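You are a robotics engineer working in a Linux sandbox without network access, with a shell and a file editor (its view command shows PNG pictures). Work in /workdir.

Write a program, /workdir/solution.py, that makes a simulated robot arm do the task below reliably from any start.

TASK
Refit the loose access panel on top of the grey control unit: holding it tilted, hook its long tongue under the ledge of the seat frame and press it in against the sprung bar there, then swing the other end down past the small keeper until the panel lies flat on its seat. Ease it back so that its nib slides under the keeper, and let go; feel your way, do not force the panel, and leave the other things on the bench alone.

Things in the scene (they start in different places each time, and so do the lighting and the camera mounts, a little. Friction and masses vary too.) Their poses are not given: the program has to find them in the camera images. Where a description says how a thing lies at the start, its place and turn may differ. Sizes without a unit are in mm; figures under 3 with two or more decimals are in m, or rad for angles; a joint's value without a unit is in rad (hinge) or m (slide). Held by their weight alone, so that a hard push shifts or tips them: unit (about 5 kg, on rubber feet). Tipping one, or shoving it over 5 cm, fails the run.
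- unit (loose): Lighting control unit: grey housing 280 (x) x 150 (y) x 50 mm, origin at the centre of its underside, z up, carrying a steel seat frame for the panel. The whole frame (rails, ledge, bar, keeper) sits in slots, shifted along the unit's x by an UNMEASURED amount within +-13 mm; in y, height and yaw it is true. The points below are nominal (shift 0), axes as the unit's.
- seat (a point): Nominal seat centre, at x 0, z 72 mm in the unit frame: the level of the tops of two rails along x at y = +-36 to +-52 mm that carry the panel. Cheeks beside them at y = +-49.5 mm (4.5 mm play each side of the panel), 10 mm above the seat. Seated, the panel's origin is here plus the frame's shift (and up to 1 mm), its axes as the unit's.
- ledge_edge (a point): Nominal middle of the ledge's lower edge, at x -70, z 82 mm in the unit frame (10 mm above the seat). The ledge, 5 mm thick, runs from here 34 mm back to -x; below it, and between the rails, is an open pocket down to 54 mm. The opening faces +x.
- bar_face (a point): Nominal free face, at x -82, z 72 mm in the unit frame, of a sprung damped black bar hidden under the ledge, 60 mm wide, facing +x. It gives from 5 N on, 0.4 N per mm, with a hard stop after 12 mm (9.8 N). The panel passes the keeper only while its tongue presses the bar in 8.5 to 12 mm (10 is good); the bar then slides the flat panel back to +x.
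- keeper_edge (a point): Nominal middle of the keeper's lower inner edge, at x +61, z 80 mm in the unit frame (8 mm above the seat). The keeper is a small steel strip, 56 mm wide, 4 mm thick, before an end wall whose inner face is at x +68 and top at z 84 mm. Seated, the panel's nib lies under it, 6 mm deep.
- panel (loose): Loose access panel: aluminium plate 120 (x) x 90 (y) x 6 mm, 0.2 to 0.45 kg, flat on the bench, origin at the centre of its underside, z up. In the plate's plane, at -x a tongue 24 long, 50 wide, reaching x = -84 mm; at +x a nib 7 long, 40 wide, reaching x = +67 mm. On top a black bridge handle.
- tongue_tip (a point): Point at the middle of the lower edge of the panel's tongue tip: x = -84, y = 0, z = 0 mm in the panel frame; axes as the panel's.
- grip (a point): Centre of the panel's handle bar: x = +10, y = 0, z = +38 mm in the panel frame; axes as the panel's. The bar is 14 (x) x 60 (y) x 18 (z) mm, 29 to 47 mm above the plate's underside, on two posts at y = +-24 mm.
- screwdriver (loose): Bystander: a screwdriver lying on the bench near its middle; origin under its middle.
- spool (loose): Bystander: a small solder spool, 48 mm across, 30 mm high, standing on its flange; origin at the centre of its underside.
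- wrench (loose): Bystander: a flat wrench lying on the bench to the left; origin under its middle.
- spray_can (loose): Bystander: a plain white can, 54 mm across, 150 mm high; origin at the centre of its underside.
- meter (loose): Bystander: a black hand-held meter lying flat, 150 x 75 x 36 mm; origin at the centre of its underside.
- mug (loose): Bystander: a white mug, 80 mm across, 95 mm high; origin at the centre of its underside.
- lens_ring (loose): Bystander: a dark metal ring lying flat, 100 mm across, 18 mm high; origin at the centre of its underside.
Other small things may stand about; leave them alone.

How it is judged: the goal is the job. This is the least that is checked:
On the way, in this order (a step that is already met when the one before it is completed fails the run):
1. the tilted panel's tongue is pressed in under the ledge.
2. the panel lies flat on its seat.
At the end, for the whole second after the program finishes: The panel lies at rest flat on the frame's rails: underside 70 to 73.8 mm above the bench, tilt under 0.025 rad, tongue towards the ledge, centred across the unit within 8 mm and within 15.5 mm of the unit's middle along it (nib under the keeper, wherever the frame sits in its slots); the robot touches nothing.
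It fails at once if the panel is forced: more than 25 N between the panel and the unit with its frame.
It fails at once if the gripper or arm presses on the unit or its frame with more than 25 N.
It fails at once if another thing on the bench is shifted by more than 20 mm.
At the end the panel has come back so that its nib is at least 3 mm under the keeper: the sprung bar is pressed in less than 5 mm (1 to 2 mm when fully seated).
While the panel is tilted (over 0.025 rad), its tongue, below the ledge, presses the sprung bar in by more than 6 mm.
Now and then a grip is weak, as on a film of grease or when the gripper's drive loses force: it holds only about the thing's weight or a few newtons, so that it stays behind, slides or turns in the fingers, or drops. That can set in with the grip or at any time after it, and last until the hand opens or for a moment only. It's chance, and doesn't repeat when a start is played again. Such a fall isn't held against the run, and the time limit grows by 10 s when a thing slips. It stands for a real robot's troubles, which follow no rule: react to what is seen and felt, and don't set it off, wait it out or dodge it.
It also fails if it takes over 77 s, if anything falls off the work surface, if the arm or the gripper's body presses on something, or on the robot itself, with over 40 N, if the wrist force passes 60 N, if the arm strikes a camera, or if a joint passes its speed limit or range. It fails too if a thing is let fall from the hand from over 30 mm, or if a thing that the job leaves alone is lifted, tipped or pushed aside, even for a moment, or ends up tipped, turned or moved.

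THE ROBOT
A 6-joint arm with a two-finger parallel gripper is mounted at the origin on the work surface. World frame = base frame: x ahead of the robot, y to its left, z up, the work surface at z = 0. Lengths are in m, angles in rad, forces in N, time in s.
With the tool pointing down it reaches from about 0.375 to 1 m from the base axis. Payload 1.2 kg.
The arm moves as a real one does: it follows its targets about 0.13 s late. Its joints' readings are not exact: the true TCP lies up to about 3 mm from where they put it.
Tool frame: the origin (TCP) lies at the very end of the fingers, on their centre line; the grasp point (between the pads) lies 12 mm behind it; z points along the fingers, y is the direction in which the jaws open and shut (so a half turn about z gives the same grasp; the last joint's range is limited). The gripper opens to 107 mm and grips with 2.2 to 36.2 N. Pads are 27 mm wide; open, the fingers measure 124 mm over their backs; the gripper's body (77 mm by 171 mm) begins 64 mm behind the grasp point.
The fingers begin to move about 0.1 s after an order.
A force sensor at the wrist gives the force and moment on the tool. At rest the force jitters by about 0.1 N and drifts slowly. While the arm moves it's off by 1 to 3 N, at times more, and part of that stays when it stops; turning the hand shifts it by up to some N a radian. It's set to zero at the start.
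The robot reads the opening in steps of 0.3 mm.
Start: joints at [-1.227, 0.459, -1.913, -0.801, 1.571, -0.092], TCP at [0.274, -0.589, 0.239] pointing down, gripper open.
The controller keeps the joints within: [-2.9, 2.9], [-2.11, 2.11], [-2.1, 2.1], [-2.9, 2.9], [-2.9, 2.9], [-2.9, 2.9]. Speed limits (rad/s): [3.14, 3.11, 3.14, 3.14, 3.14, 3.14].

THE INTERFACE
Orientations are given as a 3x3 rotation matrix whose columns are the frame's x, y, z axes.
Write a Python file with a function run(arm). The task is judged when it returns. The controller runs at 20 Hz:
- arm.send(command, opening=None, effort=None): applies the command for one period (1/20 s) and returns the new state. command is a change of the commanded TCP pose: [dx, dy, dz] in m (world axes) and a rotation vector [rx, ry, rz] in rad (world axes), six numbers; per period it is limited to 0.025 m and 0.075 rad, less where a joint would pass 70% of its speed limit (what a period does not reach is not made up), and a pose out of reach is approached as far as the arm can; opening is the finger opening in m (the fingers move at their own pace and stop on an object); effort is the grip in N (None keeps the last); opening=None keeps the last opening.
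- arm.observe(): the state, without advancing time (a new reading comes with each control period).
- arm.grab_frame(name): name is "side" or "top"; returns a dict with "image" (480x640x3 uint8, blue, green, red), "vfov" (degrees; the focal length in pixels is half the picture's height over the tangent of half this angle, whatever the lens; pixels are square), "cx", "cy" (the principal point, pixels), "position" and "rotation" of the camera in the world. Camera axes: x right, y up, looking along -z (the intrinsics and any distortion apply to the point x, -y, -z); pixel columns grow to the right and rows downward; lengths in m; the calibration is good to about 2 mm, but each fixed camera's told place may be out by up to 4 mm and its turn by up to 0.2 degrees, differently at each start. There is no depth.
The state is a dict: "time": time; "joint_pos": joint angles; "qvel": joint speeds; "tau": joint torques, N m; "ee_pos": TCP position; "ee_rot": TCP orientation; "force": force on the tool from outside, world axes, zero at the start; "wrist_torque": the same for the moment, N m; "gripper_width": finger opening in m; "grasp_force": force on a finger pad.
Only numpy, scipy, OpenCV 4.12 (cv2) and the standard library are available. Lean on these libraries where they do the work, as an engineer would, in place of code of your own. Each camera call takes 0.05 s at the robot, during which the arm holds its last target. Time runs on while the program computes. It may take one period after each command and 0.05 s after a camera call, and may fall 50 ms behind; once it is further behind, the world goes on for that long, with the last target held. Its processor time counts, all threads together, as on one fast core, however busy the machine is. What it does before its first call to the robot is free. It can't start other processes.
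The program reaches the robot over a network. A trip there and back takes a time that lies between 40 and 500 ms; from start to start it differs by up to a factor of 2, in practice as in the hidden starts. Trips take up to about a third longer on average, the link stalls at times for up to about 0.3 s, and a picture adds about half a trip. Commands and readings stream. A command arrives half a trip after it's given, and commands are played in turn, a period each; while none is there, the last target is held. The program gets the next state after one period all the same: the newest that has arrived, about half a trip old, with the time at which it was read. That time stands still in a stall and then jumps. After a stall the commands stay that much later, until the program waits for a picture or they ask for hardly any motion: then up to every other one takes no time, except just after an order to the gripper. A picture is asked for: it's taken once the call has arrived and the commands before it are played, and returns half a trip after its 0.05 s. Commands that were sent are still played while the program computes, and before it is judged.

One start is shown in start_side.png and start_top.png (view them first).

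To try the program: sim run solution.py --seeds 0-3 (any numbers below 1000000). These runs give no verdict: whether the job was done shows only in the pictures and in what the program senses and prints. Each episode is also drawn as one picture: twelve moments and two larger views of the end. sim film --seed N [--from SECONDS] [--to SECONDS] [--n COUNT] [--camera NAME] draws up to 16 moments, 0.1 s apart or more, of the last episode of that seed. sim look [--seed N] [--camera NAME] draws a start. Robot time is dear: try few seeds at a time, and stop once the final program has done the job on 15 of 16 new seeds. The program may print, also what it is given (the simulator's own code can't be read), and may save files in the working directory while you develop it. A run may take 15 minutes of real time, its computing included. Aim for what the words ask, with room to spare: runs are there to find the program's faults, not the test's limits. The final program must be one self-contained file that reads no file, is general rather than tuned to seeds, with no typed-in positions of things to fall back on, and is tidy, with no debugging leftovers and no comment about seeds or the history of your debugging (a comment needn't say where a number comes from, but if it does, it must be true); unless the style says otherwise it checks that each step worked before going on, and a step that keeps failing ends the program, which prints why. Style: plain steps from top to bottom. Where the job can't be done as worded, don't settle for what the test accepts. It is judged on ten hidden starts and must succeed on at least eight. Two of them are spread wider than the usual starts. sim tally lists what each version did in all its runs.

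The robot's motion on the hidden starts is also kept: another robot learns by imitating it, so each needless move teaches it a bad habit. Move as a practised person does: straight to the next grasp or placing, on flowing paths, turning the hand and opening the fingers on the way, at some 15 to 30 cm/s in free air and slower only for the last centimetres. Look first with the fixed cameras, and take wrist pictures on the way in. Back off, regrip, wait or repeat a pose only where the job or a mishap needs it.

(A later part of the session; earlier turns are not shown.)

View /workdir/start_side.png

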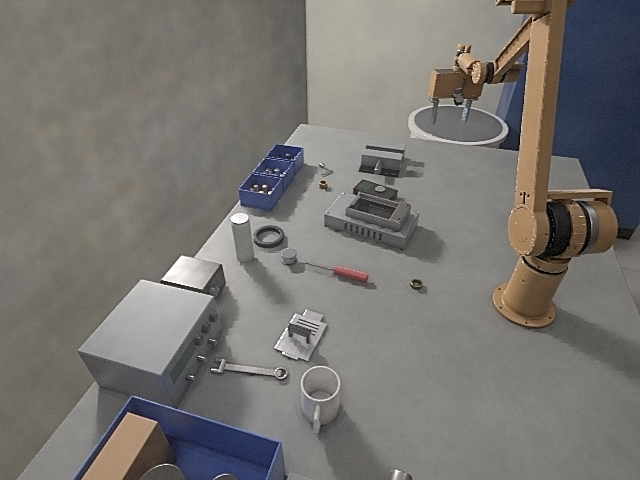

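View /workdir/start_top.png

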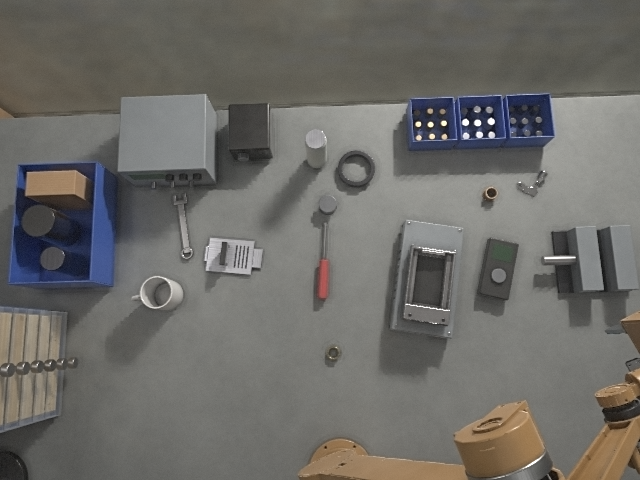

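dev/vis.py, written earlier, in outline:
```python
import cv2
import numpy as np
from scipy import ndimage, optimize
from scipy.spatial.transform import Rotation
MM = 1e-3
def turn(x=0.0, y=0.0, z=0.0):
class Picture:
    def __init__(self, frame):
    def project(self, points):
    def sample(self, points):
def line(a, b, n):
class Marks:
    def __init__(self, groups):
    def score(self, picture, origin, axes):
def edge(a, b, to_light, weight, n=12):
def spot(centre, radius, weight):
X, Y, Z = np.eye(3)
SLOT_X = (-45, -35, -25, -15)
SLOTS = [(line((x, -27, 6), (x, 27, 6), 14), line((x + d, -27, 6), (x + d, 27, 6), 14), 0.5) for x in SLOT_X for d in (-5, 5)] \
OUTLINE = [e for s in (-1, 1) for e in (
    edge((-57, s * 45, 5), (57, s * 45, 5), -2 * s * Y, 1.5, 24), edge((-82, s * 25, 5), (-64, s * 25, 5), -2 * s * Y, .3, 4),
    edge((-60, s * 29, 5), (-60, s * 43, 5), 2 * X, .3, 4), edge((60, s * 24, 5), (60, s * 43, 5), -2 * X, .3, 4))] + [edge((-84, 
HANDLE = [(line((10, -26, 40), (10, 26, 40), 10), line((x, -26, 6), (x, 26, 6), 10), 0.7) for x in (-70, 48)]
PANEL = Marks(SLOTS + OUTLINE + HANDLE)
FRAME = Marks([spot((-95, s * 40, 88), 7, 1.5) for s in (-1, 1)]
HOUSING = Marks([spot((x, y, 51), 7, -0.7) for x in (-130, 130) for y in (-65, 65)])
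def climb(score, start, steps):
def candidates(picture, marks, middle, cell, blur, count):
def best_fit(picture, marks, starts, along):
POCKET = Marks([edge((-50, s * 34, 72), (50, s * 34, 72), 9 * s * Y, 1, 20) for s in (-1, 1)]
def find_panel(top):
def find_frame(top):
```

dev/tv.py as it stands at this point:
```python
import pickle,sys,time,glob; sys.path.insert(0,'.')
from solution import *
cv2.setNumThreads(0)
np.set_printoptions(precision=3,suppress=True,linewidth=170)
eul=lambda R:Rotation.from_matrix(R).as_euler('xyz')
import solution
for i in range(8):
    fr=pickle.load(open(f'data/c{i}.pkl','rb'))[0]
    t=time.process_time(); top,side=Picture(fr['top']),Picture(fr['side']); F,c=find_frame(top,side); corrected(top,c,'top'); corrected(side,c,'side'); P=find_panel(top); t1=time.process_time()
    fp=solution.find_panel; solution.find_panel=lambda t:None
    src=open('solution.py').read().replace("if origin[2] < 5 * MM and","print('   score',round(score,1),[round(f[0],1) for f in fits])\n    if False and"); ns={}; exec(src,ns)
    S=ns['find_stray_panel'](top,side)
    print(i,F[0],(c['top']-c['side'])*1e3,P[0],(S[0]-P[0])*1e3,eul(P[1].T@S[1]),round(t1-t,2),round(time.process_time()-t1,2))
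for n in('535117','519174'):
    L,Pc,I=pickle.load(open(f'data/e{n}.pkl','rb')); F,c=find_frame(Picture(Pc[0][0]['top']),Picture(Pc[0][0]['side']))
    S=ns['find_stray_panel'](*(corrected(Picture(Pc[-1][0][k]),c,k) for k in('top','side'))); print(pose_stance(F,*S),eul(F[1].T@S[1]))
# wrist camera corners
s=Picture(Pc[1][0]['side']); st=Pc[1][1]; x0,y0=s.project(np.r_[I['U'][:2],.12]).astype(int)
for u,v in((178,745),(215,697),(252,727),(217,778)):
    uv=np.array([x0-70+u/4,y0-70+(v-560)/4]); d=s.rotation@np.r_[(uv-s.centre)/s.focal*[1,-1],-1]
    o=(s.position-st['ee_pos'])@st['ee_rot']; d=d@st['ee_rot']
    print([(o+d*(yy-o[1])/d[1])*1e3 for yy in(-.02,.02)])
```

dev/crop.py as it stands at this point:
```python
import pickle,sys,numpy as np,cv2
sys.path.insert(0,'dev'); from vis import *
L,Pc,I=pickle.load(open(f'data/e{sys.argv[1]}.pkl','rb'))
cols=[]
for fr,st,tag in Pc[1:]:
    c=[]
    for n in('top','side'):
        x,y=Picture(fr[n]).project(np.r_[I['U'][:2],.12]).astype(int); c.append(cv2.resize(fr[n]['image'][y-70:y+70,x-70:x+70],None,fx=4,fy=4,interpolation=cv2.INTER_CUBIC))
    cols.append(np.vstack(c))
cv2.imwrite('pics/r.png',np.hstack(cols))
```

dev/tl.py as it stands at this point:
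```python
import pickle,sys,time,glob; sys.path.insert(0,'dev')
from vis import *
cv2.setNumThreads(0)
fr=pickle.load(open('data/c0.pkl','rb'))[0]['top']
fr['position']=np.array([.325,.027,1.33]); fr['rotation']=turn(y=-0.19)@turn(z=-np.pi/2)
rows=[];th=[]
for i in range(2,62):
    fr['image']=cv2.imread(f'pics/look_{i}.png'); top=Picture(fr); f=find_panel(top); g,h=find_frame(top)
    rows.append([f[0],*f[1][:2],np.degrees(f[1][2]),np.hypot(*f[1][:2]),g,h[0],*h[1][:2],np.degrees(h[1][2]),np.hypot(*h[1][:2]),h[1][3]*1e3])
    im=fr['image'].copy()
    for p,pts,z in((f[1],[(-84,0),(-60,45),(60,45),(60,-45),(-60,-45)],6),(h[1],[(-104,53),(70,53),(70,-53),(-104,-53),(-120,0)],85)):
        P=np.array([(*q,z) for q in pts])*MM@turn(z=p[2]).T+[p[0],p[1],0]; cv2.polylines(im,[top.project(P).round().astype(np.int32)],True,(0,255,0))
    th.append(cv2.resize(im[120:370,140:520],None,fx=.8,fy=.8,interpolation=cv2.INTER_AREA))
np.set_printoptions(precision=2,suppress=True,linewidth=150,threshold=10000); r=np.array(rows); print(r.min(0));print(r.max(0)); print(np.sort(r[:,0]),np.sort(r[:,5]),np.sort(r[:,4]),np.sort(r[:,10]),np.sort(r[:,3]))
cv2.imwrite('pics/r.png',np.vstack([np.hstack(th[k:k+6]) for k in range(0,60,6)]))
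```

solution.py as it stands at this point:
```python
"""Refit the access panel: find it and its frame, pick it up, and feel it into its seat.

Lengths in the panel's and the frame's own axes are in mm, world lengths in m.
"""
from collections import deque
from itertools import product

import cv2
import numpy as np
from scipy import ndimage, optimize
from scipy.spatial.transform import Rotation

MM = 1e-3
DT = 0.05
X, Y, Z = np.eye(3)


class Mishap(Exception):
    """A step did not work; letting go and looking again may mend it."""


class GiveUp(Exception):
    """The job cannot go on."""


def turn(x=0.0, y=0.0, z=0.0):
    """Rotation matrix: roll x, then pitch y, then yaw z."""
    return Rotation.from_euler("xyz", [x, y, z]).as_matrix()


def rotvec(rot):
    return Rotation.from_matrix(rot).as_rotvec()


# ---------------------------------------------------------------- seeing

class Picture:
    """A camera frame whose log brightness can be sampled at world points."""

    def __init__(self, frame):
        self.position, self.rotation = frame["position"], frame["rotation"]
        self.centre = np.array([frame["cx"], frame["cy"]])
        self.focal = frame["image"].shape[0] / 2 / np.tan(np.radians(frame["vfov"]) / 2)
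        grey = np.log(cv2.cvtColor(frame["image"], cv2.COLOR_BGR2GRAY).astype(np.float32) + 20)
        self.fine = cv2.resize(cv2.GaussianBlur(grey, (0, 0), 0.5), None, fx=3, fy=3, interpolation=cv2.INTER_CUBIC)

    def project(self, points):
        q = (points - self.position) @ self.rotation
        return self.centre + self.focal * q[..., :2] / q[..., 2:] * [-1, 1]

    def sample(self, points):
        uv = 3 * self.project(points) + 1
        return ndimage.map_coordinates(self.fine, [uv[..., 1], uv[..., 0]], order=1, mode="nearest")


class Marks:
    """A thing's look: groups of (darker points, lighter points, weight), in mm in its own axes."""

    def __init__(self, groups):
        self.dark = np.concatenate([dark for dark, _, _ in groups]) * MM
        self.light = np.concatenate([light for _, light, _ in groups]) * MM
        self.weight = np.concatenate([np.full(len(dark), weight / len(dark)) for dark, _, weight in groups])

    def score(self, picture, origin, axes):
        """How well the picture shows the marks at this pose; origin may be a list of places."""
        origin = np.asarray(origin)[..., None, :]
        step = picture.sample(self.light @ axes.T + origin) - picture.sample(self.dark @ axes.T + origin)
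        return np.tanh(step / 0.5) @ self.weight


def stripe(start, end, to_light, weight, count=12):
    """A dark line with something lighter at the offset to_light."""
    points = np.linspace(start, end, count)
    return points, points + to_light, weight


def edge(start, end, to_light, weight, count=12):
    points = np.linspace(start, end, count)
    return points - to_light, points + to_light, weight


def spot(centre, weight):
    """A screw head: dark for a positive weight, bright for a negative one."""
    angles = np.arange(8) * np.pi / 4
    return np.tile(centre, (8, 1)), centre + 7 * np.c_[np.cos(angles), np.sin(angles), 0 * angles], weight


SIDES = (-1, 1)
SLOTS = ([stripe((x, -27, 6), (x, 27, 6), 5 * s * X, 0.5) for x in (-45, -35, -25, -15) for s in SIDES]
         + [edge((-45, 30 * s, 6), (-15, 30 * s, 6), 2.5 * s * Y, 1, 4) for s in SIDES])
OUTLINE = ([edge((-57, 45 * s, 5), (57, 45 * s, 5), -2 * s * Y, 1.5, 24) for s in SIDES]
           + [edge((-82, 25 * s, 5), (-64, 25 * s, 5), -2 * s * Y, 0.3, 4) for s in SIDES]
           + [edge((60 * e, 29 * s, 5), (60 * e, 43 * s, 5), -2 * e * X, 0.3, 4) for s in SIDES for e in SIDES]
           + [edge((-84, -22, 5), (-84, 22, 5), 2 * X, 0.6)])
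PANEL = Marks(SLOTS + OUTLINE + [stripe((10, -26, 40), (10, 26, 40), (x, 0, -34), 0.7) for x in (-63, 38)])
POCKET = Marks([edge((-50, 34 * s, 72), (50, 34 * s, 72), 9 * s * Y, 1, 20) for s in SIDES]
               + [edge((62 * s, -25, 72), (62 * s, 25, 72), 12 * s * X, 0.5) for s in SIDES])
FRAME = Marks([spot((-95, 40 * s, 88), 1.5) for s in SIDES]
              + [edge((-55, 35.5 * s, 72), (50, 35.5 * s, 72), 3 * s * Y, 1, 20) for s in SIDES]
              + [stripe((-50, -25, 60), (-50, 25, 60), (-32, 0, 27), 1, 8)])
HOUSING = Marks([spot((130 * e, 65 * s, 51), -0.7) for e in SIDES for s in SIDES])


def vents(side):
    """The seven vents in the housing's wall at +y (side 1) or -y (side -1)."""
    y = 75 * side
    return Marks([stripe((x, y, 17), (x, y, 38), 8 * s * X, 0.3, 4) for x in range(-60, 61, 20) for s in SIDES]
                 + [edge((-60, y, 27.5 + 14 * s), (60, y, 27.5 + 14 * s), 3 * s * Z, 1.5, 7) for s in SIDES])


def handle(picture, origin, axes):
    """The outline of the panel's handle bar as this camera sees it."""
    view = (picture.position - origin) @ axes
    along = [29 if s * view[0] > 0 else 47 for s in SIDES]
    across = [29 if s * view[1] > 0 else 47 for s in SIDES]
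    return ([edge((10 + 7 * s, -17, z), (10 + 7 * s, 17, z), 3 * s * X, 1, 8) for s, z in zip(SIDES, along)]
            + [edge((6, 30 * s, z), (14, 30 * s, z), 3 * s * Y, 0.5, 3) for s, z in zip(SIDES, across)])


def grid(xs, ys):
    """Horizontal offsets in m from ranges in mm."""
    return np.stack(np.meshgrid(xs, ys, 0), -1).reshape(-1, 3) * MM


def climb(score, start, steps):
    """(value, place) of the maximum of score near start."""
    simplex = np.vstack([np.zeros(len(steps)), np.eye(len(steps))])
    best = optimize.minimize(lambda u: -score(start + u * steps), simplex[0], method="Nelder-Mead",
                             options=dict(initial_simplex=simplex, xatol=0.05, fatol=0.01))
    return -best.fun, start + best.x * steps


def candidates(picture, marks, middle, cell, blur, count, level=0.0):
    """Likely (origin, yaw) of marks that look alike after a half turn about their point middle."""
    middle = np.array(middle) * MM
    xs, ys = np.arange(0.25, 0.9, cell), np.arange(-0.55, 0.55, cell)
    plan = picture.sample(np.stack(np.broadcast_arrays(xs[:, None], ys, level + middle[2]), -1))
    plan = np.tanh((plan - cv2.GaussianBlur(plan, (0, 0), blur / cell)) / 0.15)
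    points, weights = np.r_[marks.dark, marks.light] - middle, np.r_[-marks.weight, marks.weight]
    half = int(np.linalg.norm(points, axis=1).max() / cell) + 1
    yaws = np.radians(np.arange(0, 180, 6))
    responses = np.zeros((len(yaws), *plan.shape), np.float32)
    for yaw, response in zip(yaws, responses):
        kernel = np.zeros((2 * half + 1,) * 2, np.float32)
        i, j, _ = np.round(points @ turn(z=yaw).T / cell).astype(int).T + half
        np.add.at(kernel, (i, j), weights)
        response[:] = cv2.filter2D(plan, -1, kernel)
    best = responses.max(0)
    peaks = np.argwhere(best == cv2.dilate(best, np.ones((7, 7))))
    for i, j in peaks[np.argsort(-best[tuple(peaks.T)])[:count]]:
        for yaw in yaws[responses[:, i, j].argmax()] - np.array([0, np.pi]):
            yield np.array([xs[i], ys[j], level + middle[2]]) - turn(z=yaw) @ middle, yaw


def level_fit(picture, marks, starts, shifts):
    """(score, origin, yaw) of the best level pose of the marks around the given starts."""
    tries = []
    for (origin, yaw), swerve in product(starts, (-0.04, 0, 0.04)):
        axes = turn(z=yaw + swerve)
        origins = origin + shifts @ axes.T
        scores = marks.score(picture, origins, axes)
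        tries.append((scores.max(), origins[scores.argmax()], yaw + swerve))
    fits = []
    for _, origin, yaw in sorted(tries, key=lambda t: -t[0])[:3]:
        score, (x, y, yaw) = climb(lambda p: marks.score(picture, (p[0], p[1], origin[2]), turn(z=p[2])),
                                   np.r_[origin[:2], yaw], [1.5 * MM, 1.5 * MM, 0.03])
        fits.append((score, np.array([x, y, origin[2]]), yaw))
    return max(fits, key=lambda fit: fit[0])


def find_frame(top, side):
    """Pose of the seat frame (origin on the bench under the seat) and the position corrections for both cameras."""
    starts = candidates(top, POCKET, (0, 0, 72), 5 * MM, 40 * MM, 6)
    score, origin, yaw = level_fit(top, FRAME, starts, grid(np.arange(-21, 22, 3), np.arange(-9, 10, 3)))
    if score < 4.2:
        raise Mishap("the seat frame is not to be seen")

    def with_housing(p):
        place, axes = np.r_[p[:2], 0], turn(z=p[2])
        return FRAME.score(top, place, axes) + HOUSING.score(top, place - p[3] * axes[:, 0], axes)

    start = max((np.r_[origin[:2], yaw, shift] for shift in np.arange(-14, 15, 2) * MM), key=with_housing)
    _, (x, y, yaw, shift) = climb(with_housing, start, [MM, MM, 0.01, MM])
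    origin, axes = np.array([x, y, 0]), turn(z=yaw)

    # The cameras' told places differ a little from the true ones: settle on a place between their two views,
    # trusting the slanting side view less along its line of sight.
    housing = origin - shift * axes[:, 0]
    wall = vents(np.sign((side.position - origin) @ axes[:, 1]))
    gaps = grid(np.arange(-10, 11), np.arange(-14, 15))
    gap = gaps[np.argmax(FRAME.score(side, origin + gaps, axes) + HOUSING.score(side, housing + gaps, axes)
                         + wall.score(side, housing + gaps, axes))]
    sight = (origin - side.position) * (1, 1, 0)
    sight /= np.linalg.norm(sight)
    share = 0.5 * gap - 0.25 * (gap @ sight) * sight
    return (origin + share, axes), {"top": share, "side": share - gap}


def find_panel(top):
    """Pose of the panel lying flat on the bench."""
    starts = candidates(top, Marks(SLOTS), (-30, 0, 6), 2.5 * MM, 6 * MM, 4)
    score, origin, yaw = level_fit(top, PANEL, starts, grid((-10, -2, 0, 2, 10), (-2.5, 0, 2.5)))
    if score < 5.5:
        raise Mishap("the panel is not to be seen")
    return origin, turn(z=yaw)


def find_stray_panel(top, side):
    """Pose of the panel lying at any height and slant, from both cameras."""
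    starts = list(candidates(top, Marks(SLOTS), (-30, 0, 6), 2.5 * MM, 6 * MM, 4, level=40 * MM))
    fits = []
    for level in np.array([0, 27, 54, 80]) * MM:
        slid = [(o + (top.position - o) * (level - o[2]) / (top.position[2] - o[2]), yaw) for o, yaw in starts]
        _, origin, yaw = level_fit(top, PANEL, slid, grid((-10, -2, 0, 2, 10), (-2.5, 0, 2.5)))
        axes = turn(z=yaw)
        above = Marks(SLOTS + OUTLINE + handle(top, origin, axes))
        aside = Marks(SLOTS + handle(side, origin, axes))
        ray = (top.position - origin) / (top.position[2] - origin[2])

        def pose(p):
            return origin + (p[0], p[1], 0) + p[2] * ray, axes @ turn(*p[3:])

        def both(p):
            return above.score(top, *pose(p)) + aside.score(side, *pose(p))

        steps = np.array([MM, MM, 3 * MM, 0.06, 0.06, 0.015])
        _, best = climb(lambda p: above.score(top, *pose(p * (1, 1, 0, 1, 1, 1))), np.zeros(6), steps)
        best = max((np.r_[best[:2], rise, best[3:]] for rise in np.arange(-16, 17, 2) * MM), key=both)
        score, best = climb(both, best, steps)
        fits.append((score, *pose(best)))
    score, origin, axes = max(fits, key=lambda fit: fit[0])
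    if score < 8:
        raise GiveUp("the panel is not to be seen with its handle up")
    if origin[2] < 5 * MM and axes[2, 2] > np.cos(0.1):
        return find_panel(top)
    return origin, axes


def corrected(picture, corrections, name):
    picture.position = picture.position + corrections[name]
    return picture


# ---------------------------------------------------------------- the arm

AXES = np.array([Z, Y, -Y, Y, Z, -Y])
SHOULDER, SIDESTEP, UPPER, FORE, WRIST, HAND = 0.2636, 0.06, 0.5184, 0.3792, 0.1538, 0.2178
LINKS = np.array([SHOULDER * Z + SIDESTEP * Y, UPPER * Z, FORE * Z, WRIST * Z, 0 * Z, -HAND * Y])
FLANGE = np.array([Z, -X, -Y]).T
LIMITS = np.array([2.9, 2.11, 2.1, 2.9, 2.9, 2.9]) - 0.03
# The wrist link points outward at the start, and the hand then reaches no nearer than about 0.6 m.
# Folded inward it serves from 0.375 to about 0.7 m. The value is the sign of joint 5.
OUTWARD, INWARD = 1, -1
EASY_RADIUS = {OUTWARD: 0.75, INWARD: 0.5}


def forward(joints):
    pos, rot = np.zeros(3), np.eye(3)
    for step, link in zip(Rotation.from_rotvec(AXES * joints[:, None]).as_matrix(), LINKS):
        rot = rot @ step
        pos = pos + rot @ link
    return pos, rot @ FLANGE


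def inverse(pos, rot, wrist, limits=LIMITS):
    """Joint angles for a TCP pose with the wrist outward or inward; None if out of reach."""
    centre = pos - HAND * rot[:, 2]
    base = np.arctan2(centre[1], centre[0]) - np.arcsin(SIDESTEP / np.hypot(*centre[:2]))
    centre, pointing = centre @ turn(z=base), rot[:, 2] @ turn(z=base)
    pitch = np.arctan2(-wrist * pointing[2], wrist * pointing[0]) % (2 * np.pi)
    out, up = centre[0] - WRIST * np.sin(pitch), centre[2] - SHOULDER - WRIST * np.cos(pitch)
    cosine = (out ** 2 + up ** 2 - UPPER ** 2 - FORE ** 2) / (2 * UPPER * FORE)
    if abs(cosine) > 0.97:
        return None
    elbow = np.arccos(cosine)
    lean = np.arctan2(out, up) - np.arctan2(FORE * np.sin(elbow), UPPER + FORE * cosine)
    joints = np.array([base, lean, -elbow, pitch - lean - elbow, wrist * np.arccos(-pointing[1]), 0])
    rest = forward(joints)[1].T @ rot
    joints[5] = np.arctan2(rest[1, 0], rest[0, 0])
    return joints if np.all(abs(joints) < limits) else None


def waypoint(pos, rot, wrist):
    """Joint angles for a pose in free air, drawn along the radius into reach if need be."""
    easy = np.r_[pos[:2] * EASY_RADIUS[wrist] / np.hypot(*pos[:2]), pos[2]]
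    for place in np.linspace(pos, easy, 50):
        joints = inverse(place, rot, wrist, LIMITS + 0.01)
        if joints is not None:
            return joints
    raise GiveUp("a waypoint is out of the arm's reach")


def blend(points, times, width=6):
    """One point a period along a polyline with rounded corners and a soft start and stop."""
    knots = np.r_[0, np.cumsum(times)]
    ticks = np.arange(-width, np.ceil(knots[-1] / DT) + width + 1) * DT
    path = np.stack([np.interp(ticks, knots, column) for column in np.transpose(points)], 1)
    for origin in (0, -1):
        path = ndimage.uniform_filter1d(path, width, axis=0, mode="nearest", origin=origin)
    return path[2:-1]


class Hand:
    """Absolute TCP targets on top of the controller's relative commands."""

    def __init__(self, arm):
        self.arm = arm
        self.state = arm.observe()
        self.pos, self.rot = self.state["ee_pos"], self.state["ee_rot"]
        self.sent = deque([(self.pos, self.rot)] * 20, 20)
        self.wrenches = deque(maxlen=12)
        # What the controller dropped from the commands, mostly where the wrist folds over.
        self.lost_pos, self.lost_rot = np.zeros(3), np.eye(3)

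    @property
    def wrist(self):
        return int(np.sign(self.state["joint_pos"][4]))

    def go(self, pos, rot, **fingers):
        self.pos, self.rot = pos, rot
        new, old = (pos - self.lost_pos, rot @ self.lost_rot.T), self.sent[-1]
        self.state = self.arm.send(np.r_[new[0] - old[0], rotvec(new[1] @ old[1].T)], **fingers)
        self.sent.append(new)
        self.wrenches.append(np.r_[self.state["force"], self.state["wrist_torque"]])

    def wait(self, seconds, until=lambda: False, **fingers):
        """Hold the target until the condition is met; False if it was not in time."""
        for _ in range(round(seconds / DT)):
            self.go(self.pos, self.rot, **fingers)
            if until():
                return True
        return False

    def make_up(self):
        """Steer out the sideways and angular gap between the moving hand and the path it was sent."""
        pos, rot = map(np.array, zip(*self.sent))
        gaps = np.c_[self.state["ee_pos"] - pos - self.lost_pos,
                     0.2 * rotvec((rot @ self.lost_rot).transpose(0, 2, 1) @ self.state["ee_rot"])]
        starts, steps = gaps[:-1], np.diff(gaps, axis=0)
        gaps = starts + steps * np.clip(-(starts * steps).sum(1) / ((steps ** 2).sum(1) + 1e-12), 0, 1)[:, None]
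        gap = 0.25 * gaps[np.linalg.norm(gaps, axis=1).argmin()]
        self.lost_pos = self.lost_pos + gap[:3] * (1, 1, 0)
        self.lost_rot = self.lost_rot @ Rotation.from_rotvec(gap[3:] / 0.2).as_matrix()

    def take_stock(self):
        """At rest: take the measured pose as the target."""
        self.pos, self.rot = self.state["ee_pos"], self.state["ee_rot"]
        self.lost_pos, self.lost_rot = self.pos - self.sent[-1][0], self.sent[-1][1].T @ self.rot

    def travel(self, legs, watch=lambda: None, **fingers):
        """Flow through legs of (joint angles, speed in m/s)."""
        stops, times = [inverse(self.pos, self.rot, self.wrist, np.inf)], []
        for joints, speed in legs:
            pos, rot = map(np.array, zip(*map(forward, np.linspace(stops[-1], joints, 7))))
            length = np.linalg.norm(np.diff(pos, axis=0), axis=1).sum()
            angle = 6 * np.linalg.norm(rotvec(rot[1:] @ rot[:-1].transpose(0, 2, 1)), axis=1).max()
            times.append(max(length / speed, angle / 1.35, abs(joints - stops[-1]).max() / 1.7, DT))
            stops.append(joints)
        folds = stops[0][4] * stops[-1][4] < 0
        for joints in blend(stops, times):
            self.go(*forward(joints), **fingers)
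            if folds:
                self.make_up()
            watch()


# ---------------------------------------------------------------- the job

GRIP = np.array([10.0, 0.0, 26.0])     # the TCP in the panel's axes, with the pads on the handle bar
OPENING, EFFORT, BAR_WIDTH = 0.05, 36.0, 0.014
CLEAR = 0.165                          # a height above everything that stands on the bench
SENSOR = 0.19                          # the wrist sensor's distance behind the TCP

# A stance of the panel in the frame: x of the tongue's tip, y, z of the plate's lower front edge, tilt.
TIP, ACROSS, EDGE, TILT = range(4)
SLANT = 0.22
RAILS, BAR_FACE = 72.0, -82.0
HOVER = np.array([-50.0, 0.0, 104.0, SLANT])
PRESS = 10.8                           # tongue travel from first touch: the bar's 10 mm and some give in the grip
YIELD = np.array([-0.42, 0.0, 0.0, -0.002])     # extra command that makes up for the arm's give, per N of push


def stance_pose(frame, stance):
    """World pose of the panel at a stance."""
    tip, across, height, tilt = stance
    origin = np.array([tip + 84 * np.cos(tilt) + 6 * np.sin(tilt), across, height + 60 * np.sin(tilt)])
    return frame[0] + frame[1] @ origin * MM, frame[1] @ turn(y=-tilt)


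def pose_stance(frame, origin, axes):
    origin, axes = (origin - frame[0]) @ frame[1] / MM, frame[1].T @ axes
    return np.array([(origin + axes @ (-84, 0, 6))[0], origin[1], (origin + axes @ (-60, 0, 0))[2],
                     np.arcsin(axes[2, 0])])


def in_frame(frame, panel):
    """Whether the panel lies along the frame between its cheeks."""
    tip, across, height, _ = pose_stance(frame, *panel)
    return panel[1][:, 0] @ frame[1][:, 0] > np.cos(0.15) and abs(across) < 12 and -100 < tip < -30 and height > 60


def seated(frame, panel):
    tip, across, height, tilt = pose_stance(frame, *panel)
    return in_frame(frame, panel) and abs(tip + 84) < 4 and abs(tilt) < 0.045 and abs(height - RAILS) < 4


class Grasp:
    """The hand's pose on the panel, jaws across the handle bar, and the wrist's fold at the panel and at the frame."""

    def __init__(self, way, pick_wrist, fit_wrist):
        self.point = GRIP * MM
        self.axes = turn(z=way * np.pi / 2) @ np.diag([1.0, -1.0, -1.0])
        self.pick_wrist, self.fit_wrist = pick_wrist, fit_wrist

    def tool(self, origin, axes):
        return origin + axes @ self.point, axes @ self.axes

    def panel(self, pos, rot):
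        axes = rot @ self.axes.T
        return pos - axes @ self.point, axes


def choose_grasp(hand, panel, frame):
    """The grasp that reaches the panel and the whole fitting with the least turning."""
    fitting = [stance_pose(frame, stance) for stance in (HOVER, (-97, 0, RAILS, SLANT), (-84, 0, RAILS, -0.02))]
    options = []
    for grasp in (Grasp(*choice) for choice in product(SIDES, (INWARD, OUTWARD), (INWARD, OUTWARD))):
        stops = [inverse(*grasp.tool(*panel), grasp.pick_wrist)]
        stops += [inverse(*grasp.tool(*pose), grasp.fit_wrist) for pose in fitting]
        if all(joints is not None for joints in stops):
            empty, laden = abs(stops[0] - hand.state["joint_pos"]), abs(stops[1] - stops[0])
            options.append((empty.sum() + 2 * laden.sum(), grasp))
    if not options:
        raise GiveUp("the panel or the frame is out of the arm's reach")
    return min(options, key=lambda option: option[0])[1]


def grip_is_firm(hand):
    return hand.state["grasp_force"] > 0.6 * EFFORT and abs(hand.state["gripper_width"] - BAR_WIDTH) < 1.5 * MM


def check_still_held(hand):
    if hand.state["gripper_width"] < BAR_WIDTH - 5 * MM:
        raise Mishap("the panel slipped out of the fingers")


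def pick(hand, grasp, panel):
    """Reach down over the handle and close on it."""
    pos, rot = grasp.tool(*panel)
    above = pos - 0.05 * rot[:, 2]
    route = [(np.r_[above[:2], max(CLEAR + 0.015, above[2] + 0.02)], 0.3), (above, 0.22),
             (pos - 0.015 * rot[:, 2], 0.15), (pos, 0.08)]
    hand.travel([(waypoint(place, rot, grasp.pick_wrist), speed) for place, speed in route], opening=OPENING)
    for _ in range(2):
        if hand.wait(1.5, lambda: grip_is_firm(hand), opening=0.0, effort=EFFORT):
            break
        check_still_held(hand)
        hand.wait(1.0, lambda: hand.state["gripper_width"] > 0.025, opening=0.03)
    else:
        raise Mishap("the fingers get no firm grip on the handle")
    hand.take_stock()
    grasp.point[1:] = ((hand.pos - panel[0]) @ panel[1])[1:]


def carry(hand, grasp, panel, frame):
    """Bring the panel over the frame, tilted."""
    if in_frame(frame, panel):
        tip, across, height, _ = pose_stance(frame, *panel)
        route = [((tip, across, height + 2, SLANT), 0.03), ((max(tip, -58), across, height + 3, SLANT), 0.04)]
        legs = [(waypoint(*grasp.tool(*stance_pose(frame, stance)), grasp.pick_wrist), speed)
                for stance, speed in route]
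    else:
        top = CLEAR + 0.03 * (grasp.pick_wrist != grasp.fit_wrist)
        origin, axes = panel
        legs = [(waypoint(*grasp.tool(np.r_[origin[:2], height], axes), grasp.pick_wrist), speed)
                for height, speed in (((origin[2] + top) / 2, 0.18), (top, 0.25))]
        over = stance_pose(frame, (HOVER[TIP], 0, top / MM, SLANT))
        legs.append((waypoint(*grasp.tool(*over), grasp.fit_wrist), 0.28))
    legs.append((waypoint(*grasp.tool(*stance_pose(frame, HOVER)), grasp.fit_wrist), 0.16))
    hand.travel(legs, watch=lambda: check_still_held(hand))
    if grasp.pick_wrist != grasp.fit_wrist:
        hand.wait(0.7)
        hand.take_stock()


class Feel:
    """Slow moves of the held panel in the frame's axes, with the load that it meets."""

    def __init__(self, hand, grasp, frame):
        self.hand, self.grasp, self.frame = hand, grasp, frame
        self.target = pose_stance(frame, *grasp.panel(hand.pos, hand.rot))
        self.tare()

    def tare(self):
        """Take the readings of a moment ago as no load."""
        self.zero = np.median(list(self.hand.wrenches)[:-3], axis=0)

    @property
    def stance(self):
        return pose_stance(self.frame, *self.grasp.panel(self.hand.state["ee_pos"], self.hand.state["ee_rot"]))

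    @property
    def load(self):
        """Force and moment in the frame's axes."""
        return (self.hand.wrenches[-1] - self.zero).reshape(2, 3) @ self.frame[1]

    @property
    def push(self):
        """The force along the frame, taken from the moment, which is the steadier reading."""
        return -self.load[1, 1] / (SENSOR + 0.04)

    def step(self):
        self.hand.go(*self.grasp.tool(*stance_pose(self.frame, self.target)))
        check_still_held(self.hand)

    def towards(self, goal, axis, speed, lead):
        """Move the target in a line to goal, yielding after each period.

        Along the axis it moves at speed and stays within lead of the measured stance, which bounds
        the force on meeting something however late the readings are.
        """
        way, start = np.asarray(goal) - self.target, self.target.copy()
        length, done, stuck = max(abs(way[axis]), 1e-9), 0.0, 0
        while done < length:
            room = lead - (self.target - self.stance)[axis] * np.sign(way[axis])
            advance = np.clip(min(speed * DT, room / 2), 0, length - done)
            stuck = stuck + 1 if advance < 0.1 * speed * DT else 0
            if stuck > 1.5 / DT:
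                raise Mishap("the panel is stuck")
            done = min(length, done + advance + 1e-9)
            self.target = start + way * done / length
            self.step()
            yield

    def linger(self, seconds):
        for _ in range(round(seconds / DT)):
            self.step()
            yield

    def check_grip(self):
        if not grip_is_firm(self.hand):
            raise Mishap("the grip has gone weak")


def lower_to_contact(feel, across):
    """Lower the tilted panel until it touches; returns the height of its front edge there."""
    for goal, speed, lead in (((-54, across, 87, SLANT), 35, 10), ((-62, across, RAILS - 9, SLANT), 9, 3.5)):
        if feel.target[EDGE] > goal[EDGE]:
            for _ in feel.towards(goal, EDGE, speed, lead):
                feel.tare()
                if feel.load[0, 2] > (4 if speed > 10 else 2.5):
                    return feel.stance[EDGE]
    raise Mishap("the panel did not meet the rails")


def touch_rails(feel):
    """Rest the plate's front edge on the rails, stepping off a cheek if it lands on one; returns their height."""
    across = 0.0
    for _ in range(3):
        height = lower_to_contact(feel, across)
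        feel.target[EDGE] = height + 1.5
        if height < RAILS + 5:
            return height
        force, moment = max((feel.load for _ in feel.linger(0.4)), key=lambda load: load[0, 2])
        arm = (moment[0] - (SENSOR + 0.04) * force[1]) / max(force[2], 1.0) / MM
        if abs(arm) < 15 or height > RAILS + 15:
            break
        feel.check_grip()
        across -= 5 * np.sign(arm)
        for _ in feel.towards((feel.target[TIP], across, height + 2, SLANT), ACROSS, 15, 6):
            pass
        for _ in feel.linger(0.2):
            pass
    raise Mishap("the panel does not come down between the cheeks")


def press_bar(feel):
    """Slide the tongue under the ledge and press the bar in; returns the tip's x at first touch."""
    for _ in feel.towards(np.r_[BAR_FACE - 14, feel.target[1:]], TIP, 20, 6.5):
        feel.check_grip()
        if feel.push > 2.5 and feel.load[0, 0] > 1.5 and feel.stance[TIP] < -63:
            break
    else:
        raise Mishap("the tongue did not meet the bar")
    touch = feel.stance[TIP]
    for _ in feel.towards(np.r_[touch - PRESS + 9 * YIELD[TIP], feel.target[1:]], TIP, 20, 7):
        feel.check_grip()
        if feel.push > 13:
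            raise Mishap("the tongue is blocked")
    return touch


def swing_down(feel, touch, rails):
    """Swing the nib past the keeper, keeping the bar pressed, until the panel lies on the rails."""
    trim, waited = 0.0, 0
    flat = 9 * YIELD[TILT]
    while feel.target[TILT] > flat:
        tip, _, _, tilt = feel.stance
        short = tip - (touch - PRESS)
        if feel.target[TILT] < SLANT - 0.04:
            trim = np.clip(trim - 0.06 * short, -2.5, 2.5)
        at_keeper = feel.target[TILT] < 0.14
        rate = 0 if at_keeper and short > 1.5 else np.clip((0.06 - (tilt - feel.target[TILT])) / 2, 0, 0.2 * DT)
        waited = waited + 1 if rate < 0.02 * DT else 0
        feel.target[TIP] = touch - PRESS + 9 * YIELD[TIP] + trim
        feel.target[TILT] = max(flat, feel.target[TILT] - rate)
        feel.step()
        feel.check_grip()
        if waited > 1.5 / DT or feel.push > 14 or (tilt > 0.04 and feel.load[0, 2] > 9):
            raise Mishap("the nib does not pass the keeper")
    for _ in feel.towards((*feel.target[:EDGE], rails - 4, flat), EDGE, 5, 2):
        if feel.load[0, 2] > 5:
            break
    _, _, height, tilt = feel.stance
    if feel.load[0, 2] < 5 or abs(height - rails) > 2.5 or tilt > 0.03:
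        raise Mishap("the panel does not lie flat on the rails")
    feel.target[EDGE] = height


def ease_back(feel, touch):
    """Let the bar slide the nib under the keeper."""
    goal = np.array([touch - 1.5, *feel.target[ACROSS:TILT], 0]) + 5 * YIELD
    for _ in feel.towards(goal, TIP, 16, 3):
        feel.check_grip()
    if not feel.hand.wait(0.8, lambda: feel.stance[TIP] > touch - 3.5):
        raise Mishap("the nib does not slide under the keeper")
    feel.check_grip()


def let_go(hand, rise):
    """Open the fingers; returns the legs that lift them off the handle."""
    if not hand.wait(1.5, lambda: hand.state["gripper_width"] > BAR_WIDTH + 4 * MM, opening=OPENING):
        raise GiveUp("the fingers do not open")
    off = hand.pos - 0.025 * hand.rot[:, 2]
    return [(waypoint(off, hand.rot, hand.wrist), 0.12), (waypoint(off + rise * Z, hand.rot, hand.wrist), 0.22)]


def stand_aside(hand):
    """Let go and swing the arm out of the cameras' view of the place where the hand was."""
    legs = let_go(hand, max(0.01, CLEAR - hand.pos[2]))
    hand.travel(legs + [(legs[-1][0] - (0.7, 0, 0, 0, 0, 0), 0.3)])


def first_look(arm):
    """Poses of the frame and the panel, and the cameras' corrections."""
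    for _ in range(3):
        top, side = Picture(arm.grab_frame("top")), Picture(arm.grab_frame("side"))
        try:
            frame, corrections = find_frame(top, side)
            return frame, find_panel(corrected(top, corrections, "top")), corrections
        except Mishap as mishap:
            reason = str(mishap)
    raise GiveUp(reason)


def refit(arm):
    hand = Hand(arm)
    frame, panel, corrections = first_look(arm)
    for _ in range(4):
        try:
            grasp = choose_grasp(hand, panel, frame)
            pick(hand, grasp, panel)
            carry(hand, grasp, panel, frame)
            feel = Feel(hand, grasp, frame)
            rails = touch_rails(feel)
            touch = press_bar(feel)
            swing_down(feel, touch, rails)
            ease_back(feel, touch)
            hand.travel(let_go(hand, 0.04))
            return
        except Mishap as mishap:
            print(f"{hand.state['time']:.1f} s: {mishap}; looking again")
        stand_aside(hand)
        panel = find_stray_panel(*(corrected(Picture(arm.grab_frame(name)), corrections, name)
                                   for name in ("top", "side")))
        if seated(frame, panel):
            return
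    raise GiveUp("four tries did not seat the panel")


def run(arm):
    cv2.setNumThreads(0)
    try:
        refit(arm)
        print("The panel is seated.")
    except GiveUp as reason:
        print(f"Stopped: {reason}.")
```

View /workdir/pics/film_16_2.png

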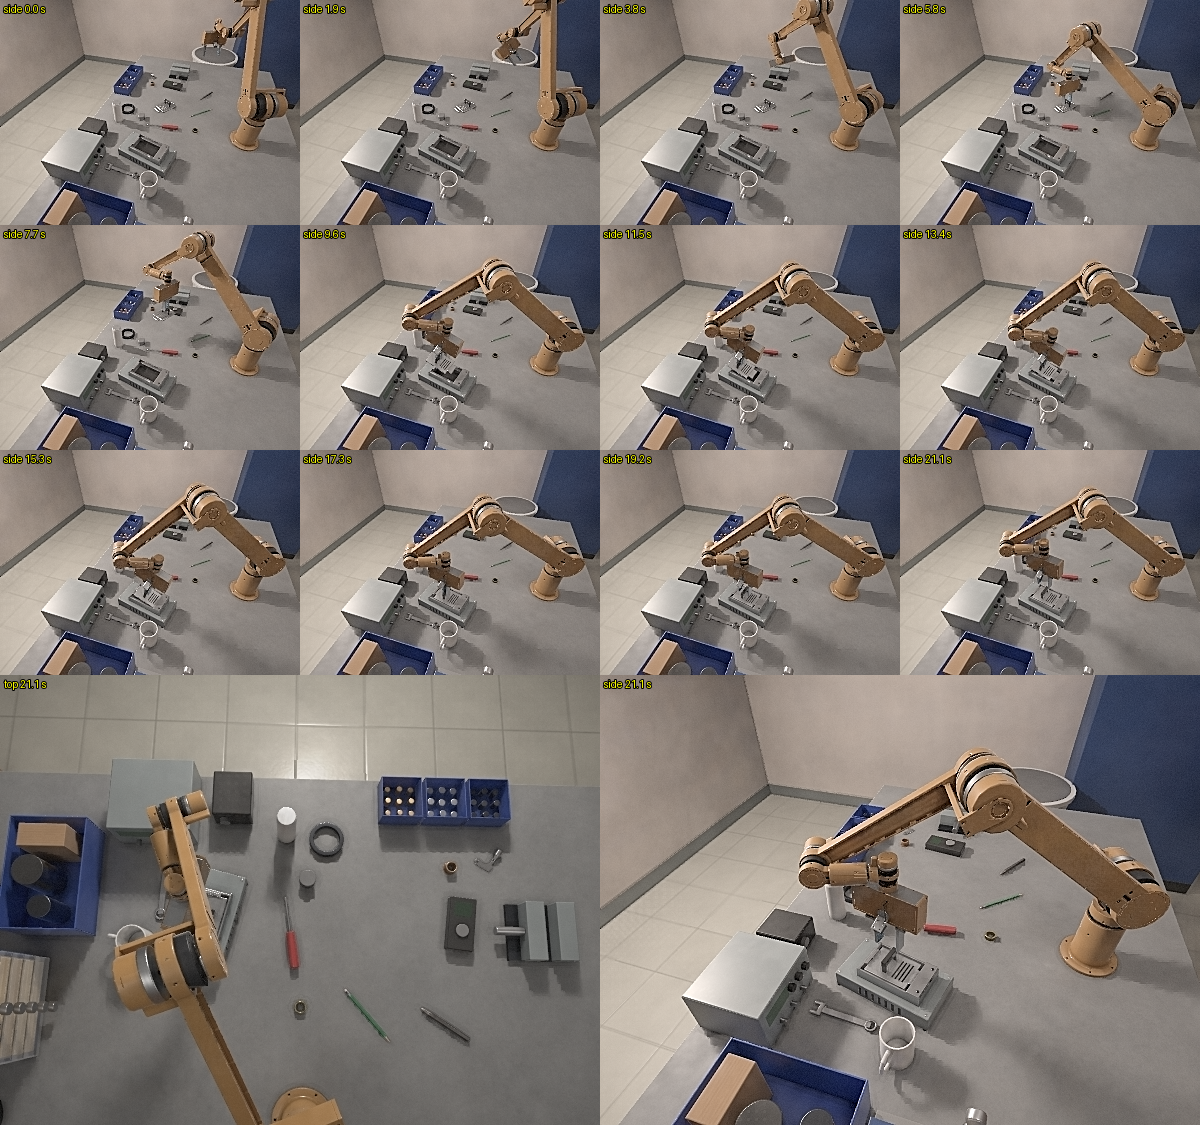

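```bash
cd /workdir; python3 - <<'E'
s=open('solution.py').read()
def rep(a,b):
    global s
    assert s.count(a)==1,a; s=s.replace(a,b)
rep('''    for goal, speed, lead in (((-54, across, 87, SLANT), 35, 10), ((-62, across, RAILS - 9, SLANT), 9, 3.5)):
        if feel.target[EDGE] > goal[EDGE]:
            for _ in feel.towards(goal, EDGE, speed, lead):
''','''    for tip, height, speed in ((-52, 96, 40), (-53.5, 90, 26), (-55, 85, 16), (-62, RAILS - 9, 9)):
        if feel.target[EDGE] > height:
            for _ in feel.towards((tip, across, height, SLANT), EDGE, speed, 0.45 * speed):
''')
rep("feel.target[EDGE] = height + 1.5","feel.target[EDGE] = height + 2")
rep("BAR_FACE - 14","BAR_FACE - 19")
rep('''    hand.travel(legs + [(legs[-1][0] - (0.7, 0, 0, 0, 0, 0), 0.3)])''','''    aside = legs[-1][0].copy()
    aside[0] = max(aside[0] - 0.85, -1.3)
    hand.travel(legs + [(aside, 0.3)])''')
rep('''    hand.travel(legs, watch=lambda: check_still_held(hand))
    if grasp.pick_wrist != grasp.fit_wrist:
        hand.wait(0.7)
        hand.take_stock()
''','''    if grasp.pick_wrist == grasp.fit_wrist:
        hand.travel(legs, watch=lambda: check_still_held(hand))
    else:
        hand.travel(legs)
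        hand.wait(0.7)
        hand.take_stock()
''')
open('solution.py','w').write(s)
E
cat > dev/fault.py <<'E'

ST=dict(n=0,on=False,done=False)
def inject(o,e):
    tag,n,eff,dur=FAULT
    if TAG[0]==tag and not ST['done'] and not ST['on']:
        ST['n']+=1
        if ST['n']>=n: ST['on']=True; ST['k']=0; return (o,eff) if eff else (0.02,e)
    if ST['on']:
        ST['k']+=1
        if (o is not None and o>0.02) or ST['k']>dur:
            ST['on']=False; ST['done']=True; return (o if o is not None or eff else 0.0),36
    return o,e
E
mk(){ (cat solution.py dev/wrap.py dev/fault.py; echo "$2") > dev/$1.py; }
mk f1 "FAULT=('carry',25,2.2,999)"; mk f2 "FAULT=('swing_down',10,2.2,999)"
mk f3 "FAULT=('x',10,2.2,999)
_fl=first_look
def first_look(a):
    f,p,c=_fl(a); return (f[0]+f[1][:,1]*0.008,f[1]),p,c"
sim run dev/f1.py --seeds 4; sim run dev/f2.py --seeds 5; sim run dev/f3.py --seeds 7
python3 - <<'E'
import pickle,sys; sys.path.insert(0,'dev')
from vis import *
def ray(n,cam,u,v):
    L,Pc,I=pickle.load(open(f'data/e{n}.pkl','rb')); s=Picture(Pc[1][0][cam]); st=Pc[1][1]; x0,y0=s.project(np.r_[I['U'][:2],.12]).astype(int)
    uv=np.array([x0-70+u/4,y0-70+v/4]); d=s.rotation@np.r_[(uv-s.centre)/s.focal*[1,-1],-1]
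    return (s.position-st['ee_pos'])@st['ee_rot'], d@st['ee_rot']/np.linalg.norm(d)
(a,u),(b,v)=ray(535117,'top',322,262),ray(519174,'side',215,177)
t=np.linalg.lstsq(np.c_[u,-v],b-a,rcond=None)[0]; print(a+u*t[0],b+v*t[1])
im=cv2.imread('start_side.png'); cv2.imwrite('pics/r.png',cv2.resize(pickle.load(open('data/c0.pkl','rb'))[0]['side']['image'][20:140,410:530],None,fx=7,fy=7,interpolation=cv2.INTER_CUBIC))
E
```

View /workdir/pics/r.png

```text
seed 4: ran (37.27 s, 1.37 s of it while the program computed)
  peaks (forces smoothed over 0.04 s; joint_speed as a share of its limit): {'wrist_N': 10.88, 'joint_speed': 0.34}
  printed:
    7.9 s: the panel slipped out of the fingers; looking again
    15.9 s: the panel slipped out of the fingers; looking again
    The panel is seated.
    U[0.65  0.075] P[ 0.514 -0.277] yaw -2.23 gap[1. 5.] | w-1,-1 | pt[ 0.1 27.1] | stray[ 0.562 -0.192  0.   ] [ 0.    0.   -1.82] st[ -18.86 -281.04    0.      0.  ] | w-1,-1 | pt[-0.  25.9] | stray[ 0.561 -0.194  0.   ] [ 0.    0.   -1.83] st[ -17.83 -282.85    0.      0.  ] | w-1,-1 | pt[ 0.1 25.8] | lower=70.1 | press=-80.5 | swing[-91.774   0.422  71.808  -0.008] push 10.6 | ease_[-83.879   0.571  71.826  -0.004] push 7.5
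    log 514277
seed 4 drawn, picture: /workdir/pics/film_17_4.png
1 run
seed 5: ran (32.08 s, 0.41 s of it while the program computed)
  peaks (forces smoothed over 0.04 s; joint_speed as a share of its limit): {'wrist_N': 16.09, 'joint_speed': 0.27}
  printed:
    16.1 s: the grip has gone weak; looking again
    The panel is seated.
    U[ 0.453 -0.307] P[0.653 0.202] yaw -0.46 gap[1. 2.] | w-1,-1 | pt[ 0.5 27.1] | lower=72.2 | press=-81.5 | stray[ 0.457 -0.306  0.081] [-0.   -0.13 -0.12] st[-81.1    1.33  72.95   0.13] | w-1,-1 | pt[-0.3 25.9] | lower=73.3 | press=-80.9 | swing[-92.071  -0.455  75.651  -0.005] push 11.6 | ease_[-84.189  -0.654  75.722  -0.006] push 7.5
    log 653202
seed 5 drawn, picture: /workdir/pics/film_18_5.png
1 run
seed 7: ran (22.27 s, 0.26 s of it while the program computed)
  peaks (forces smoothed over 0.04 s; joint_speed as a share of its limit): {'wrist_N': 12.47, 'joint_speed': 0.37}
  printed:
    The panel is seated.
    U[ 0.619 -0.199] P[0.464 0.215] yaw 0.46 gap[2. 2.] | w-1,-1 | pt[ 0.2 27. ] | lower=81.0 | lower=71.3 | press=-83.4 | swing[-94.473  -5.104  72.169  -0.006] push 10.8 | ease_[-86.625  -5.108  72.232  -0.004] push 6.1
    log 464215
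seed 7 drawn, picture: /workdir/pics/film_19_7.png
1 run
[-0.04057131 -0.00248978 -0.09686181] [-0.04152392 -0.00629332 -0.09732898]
```

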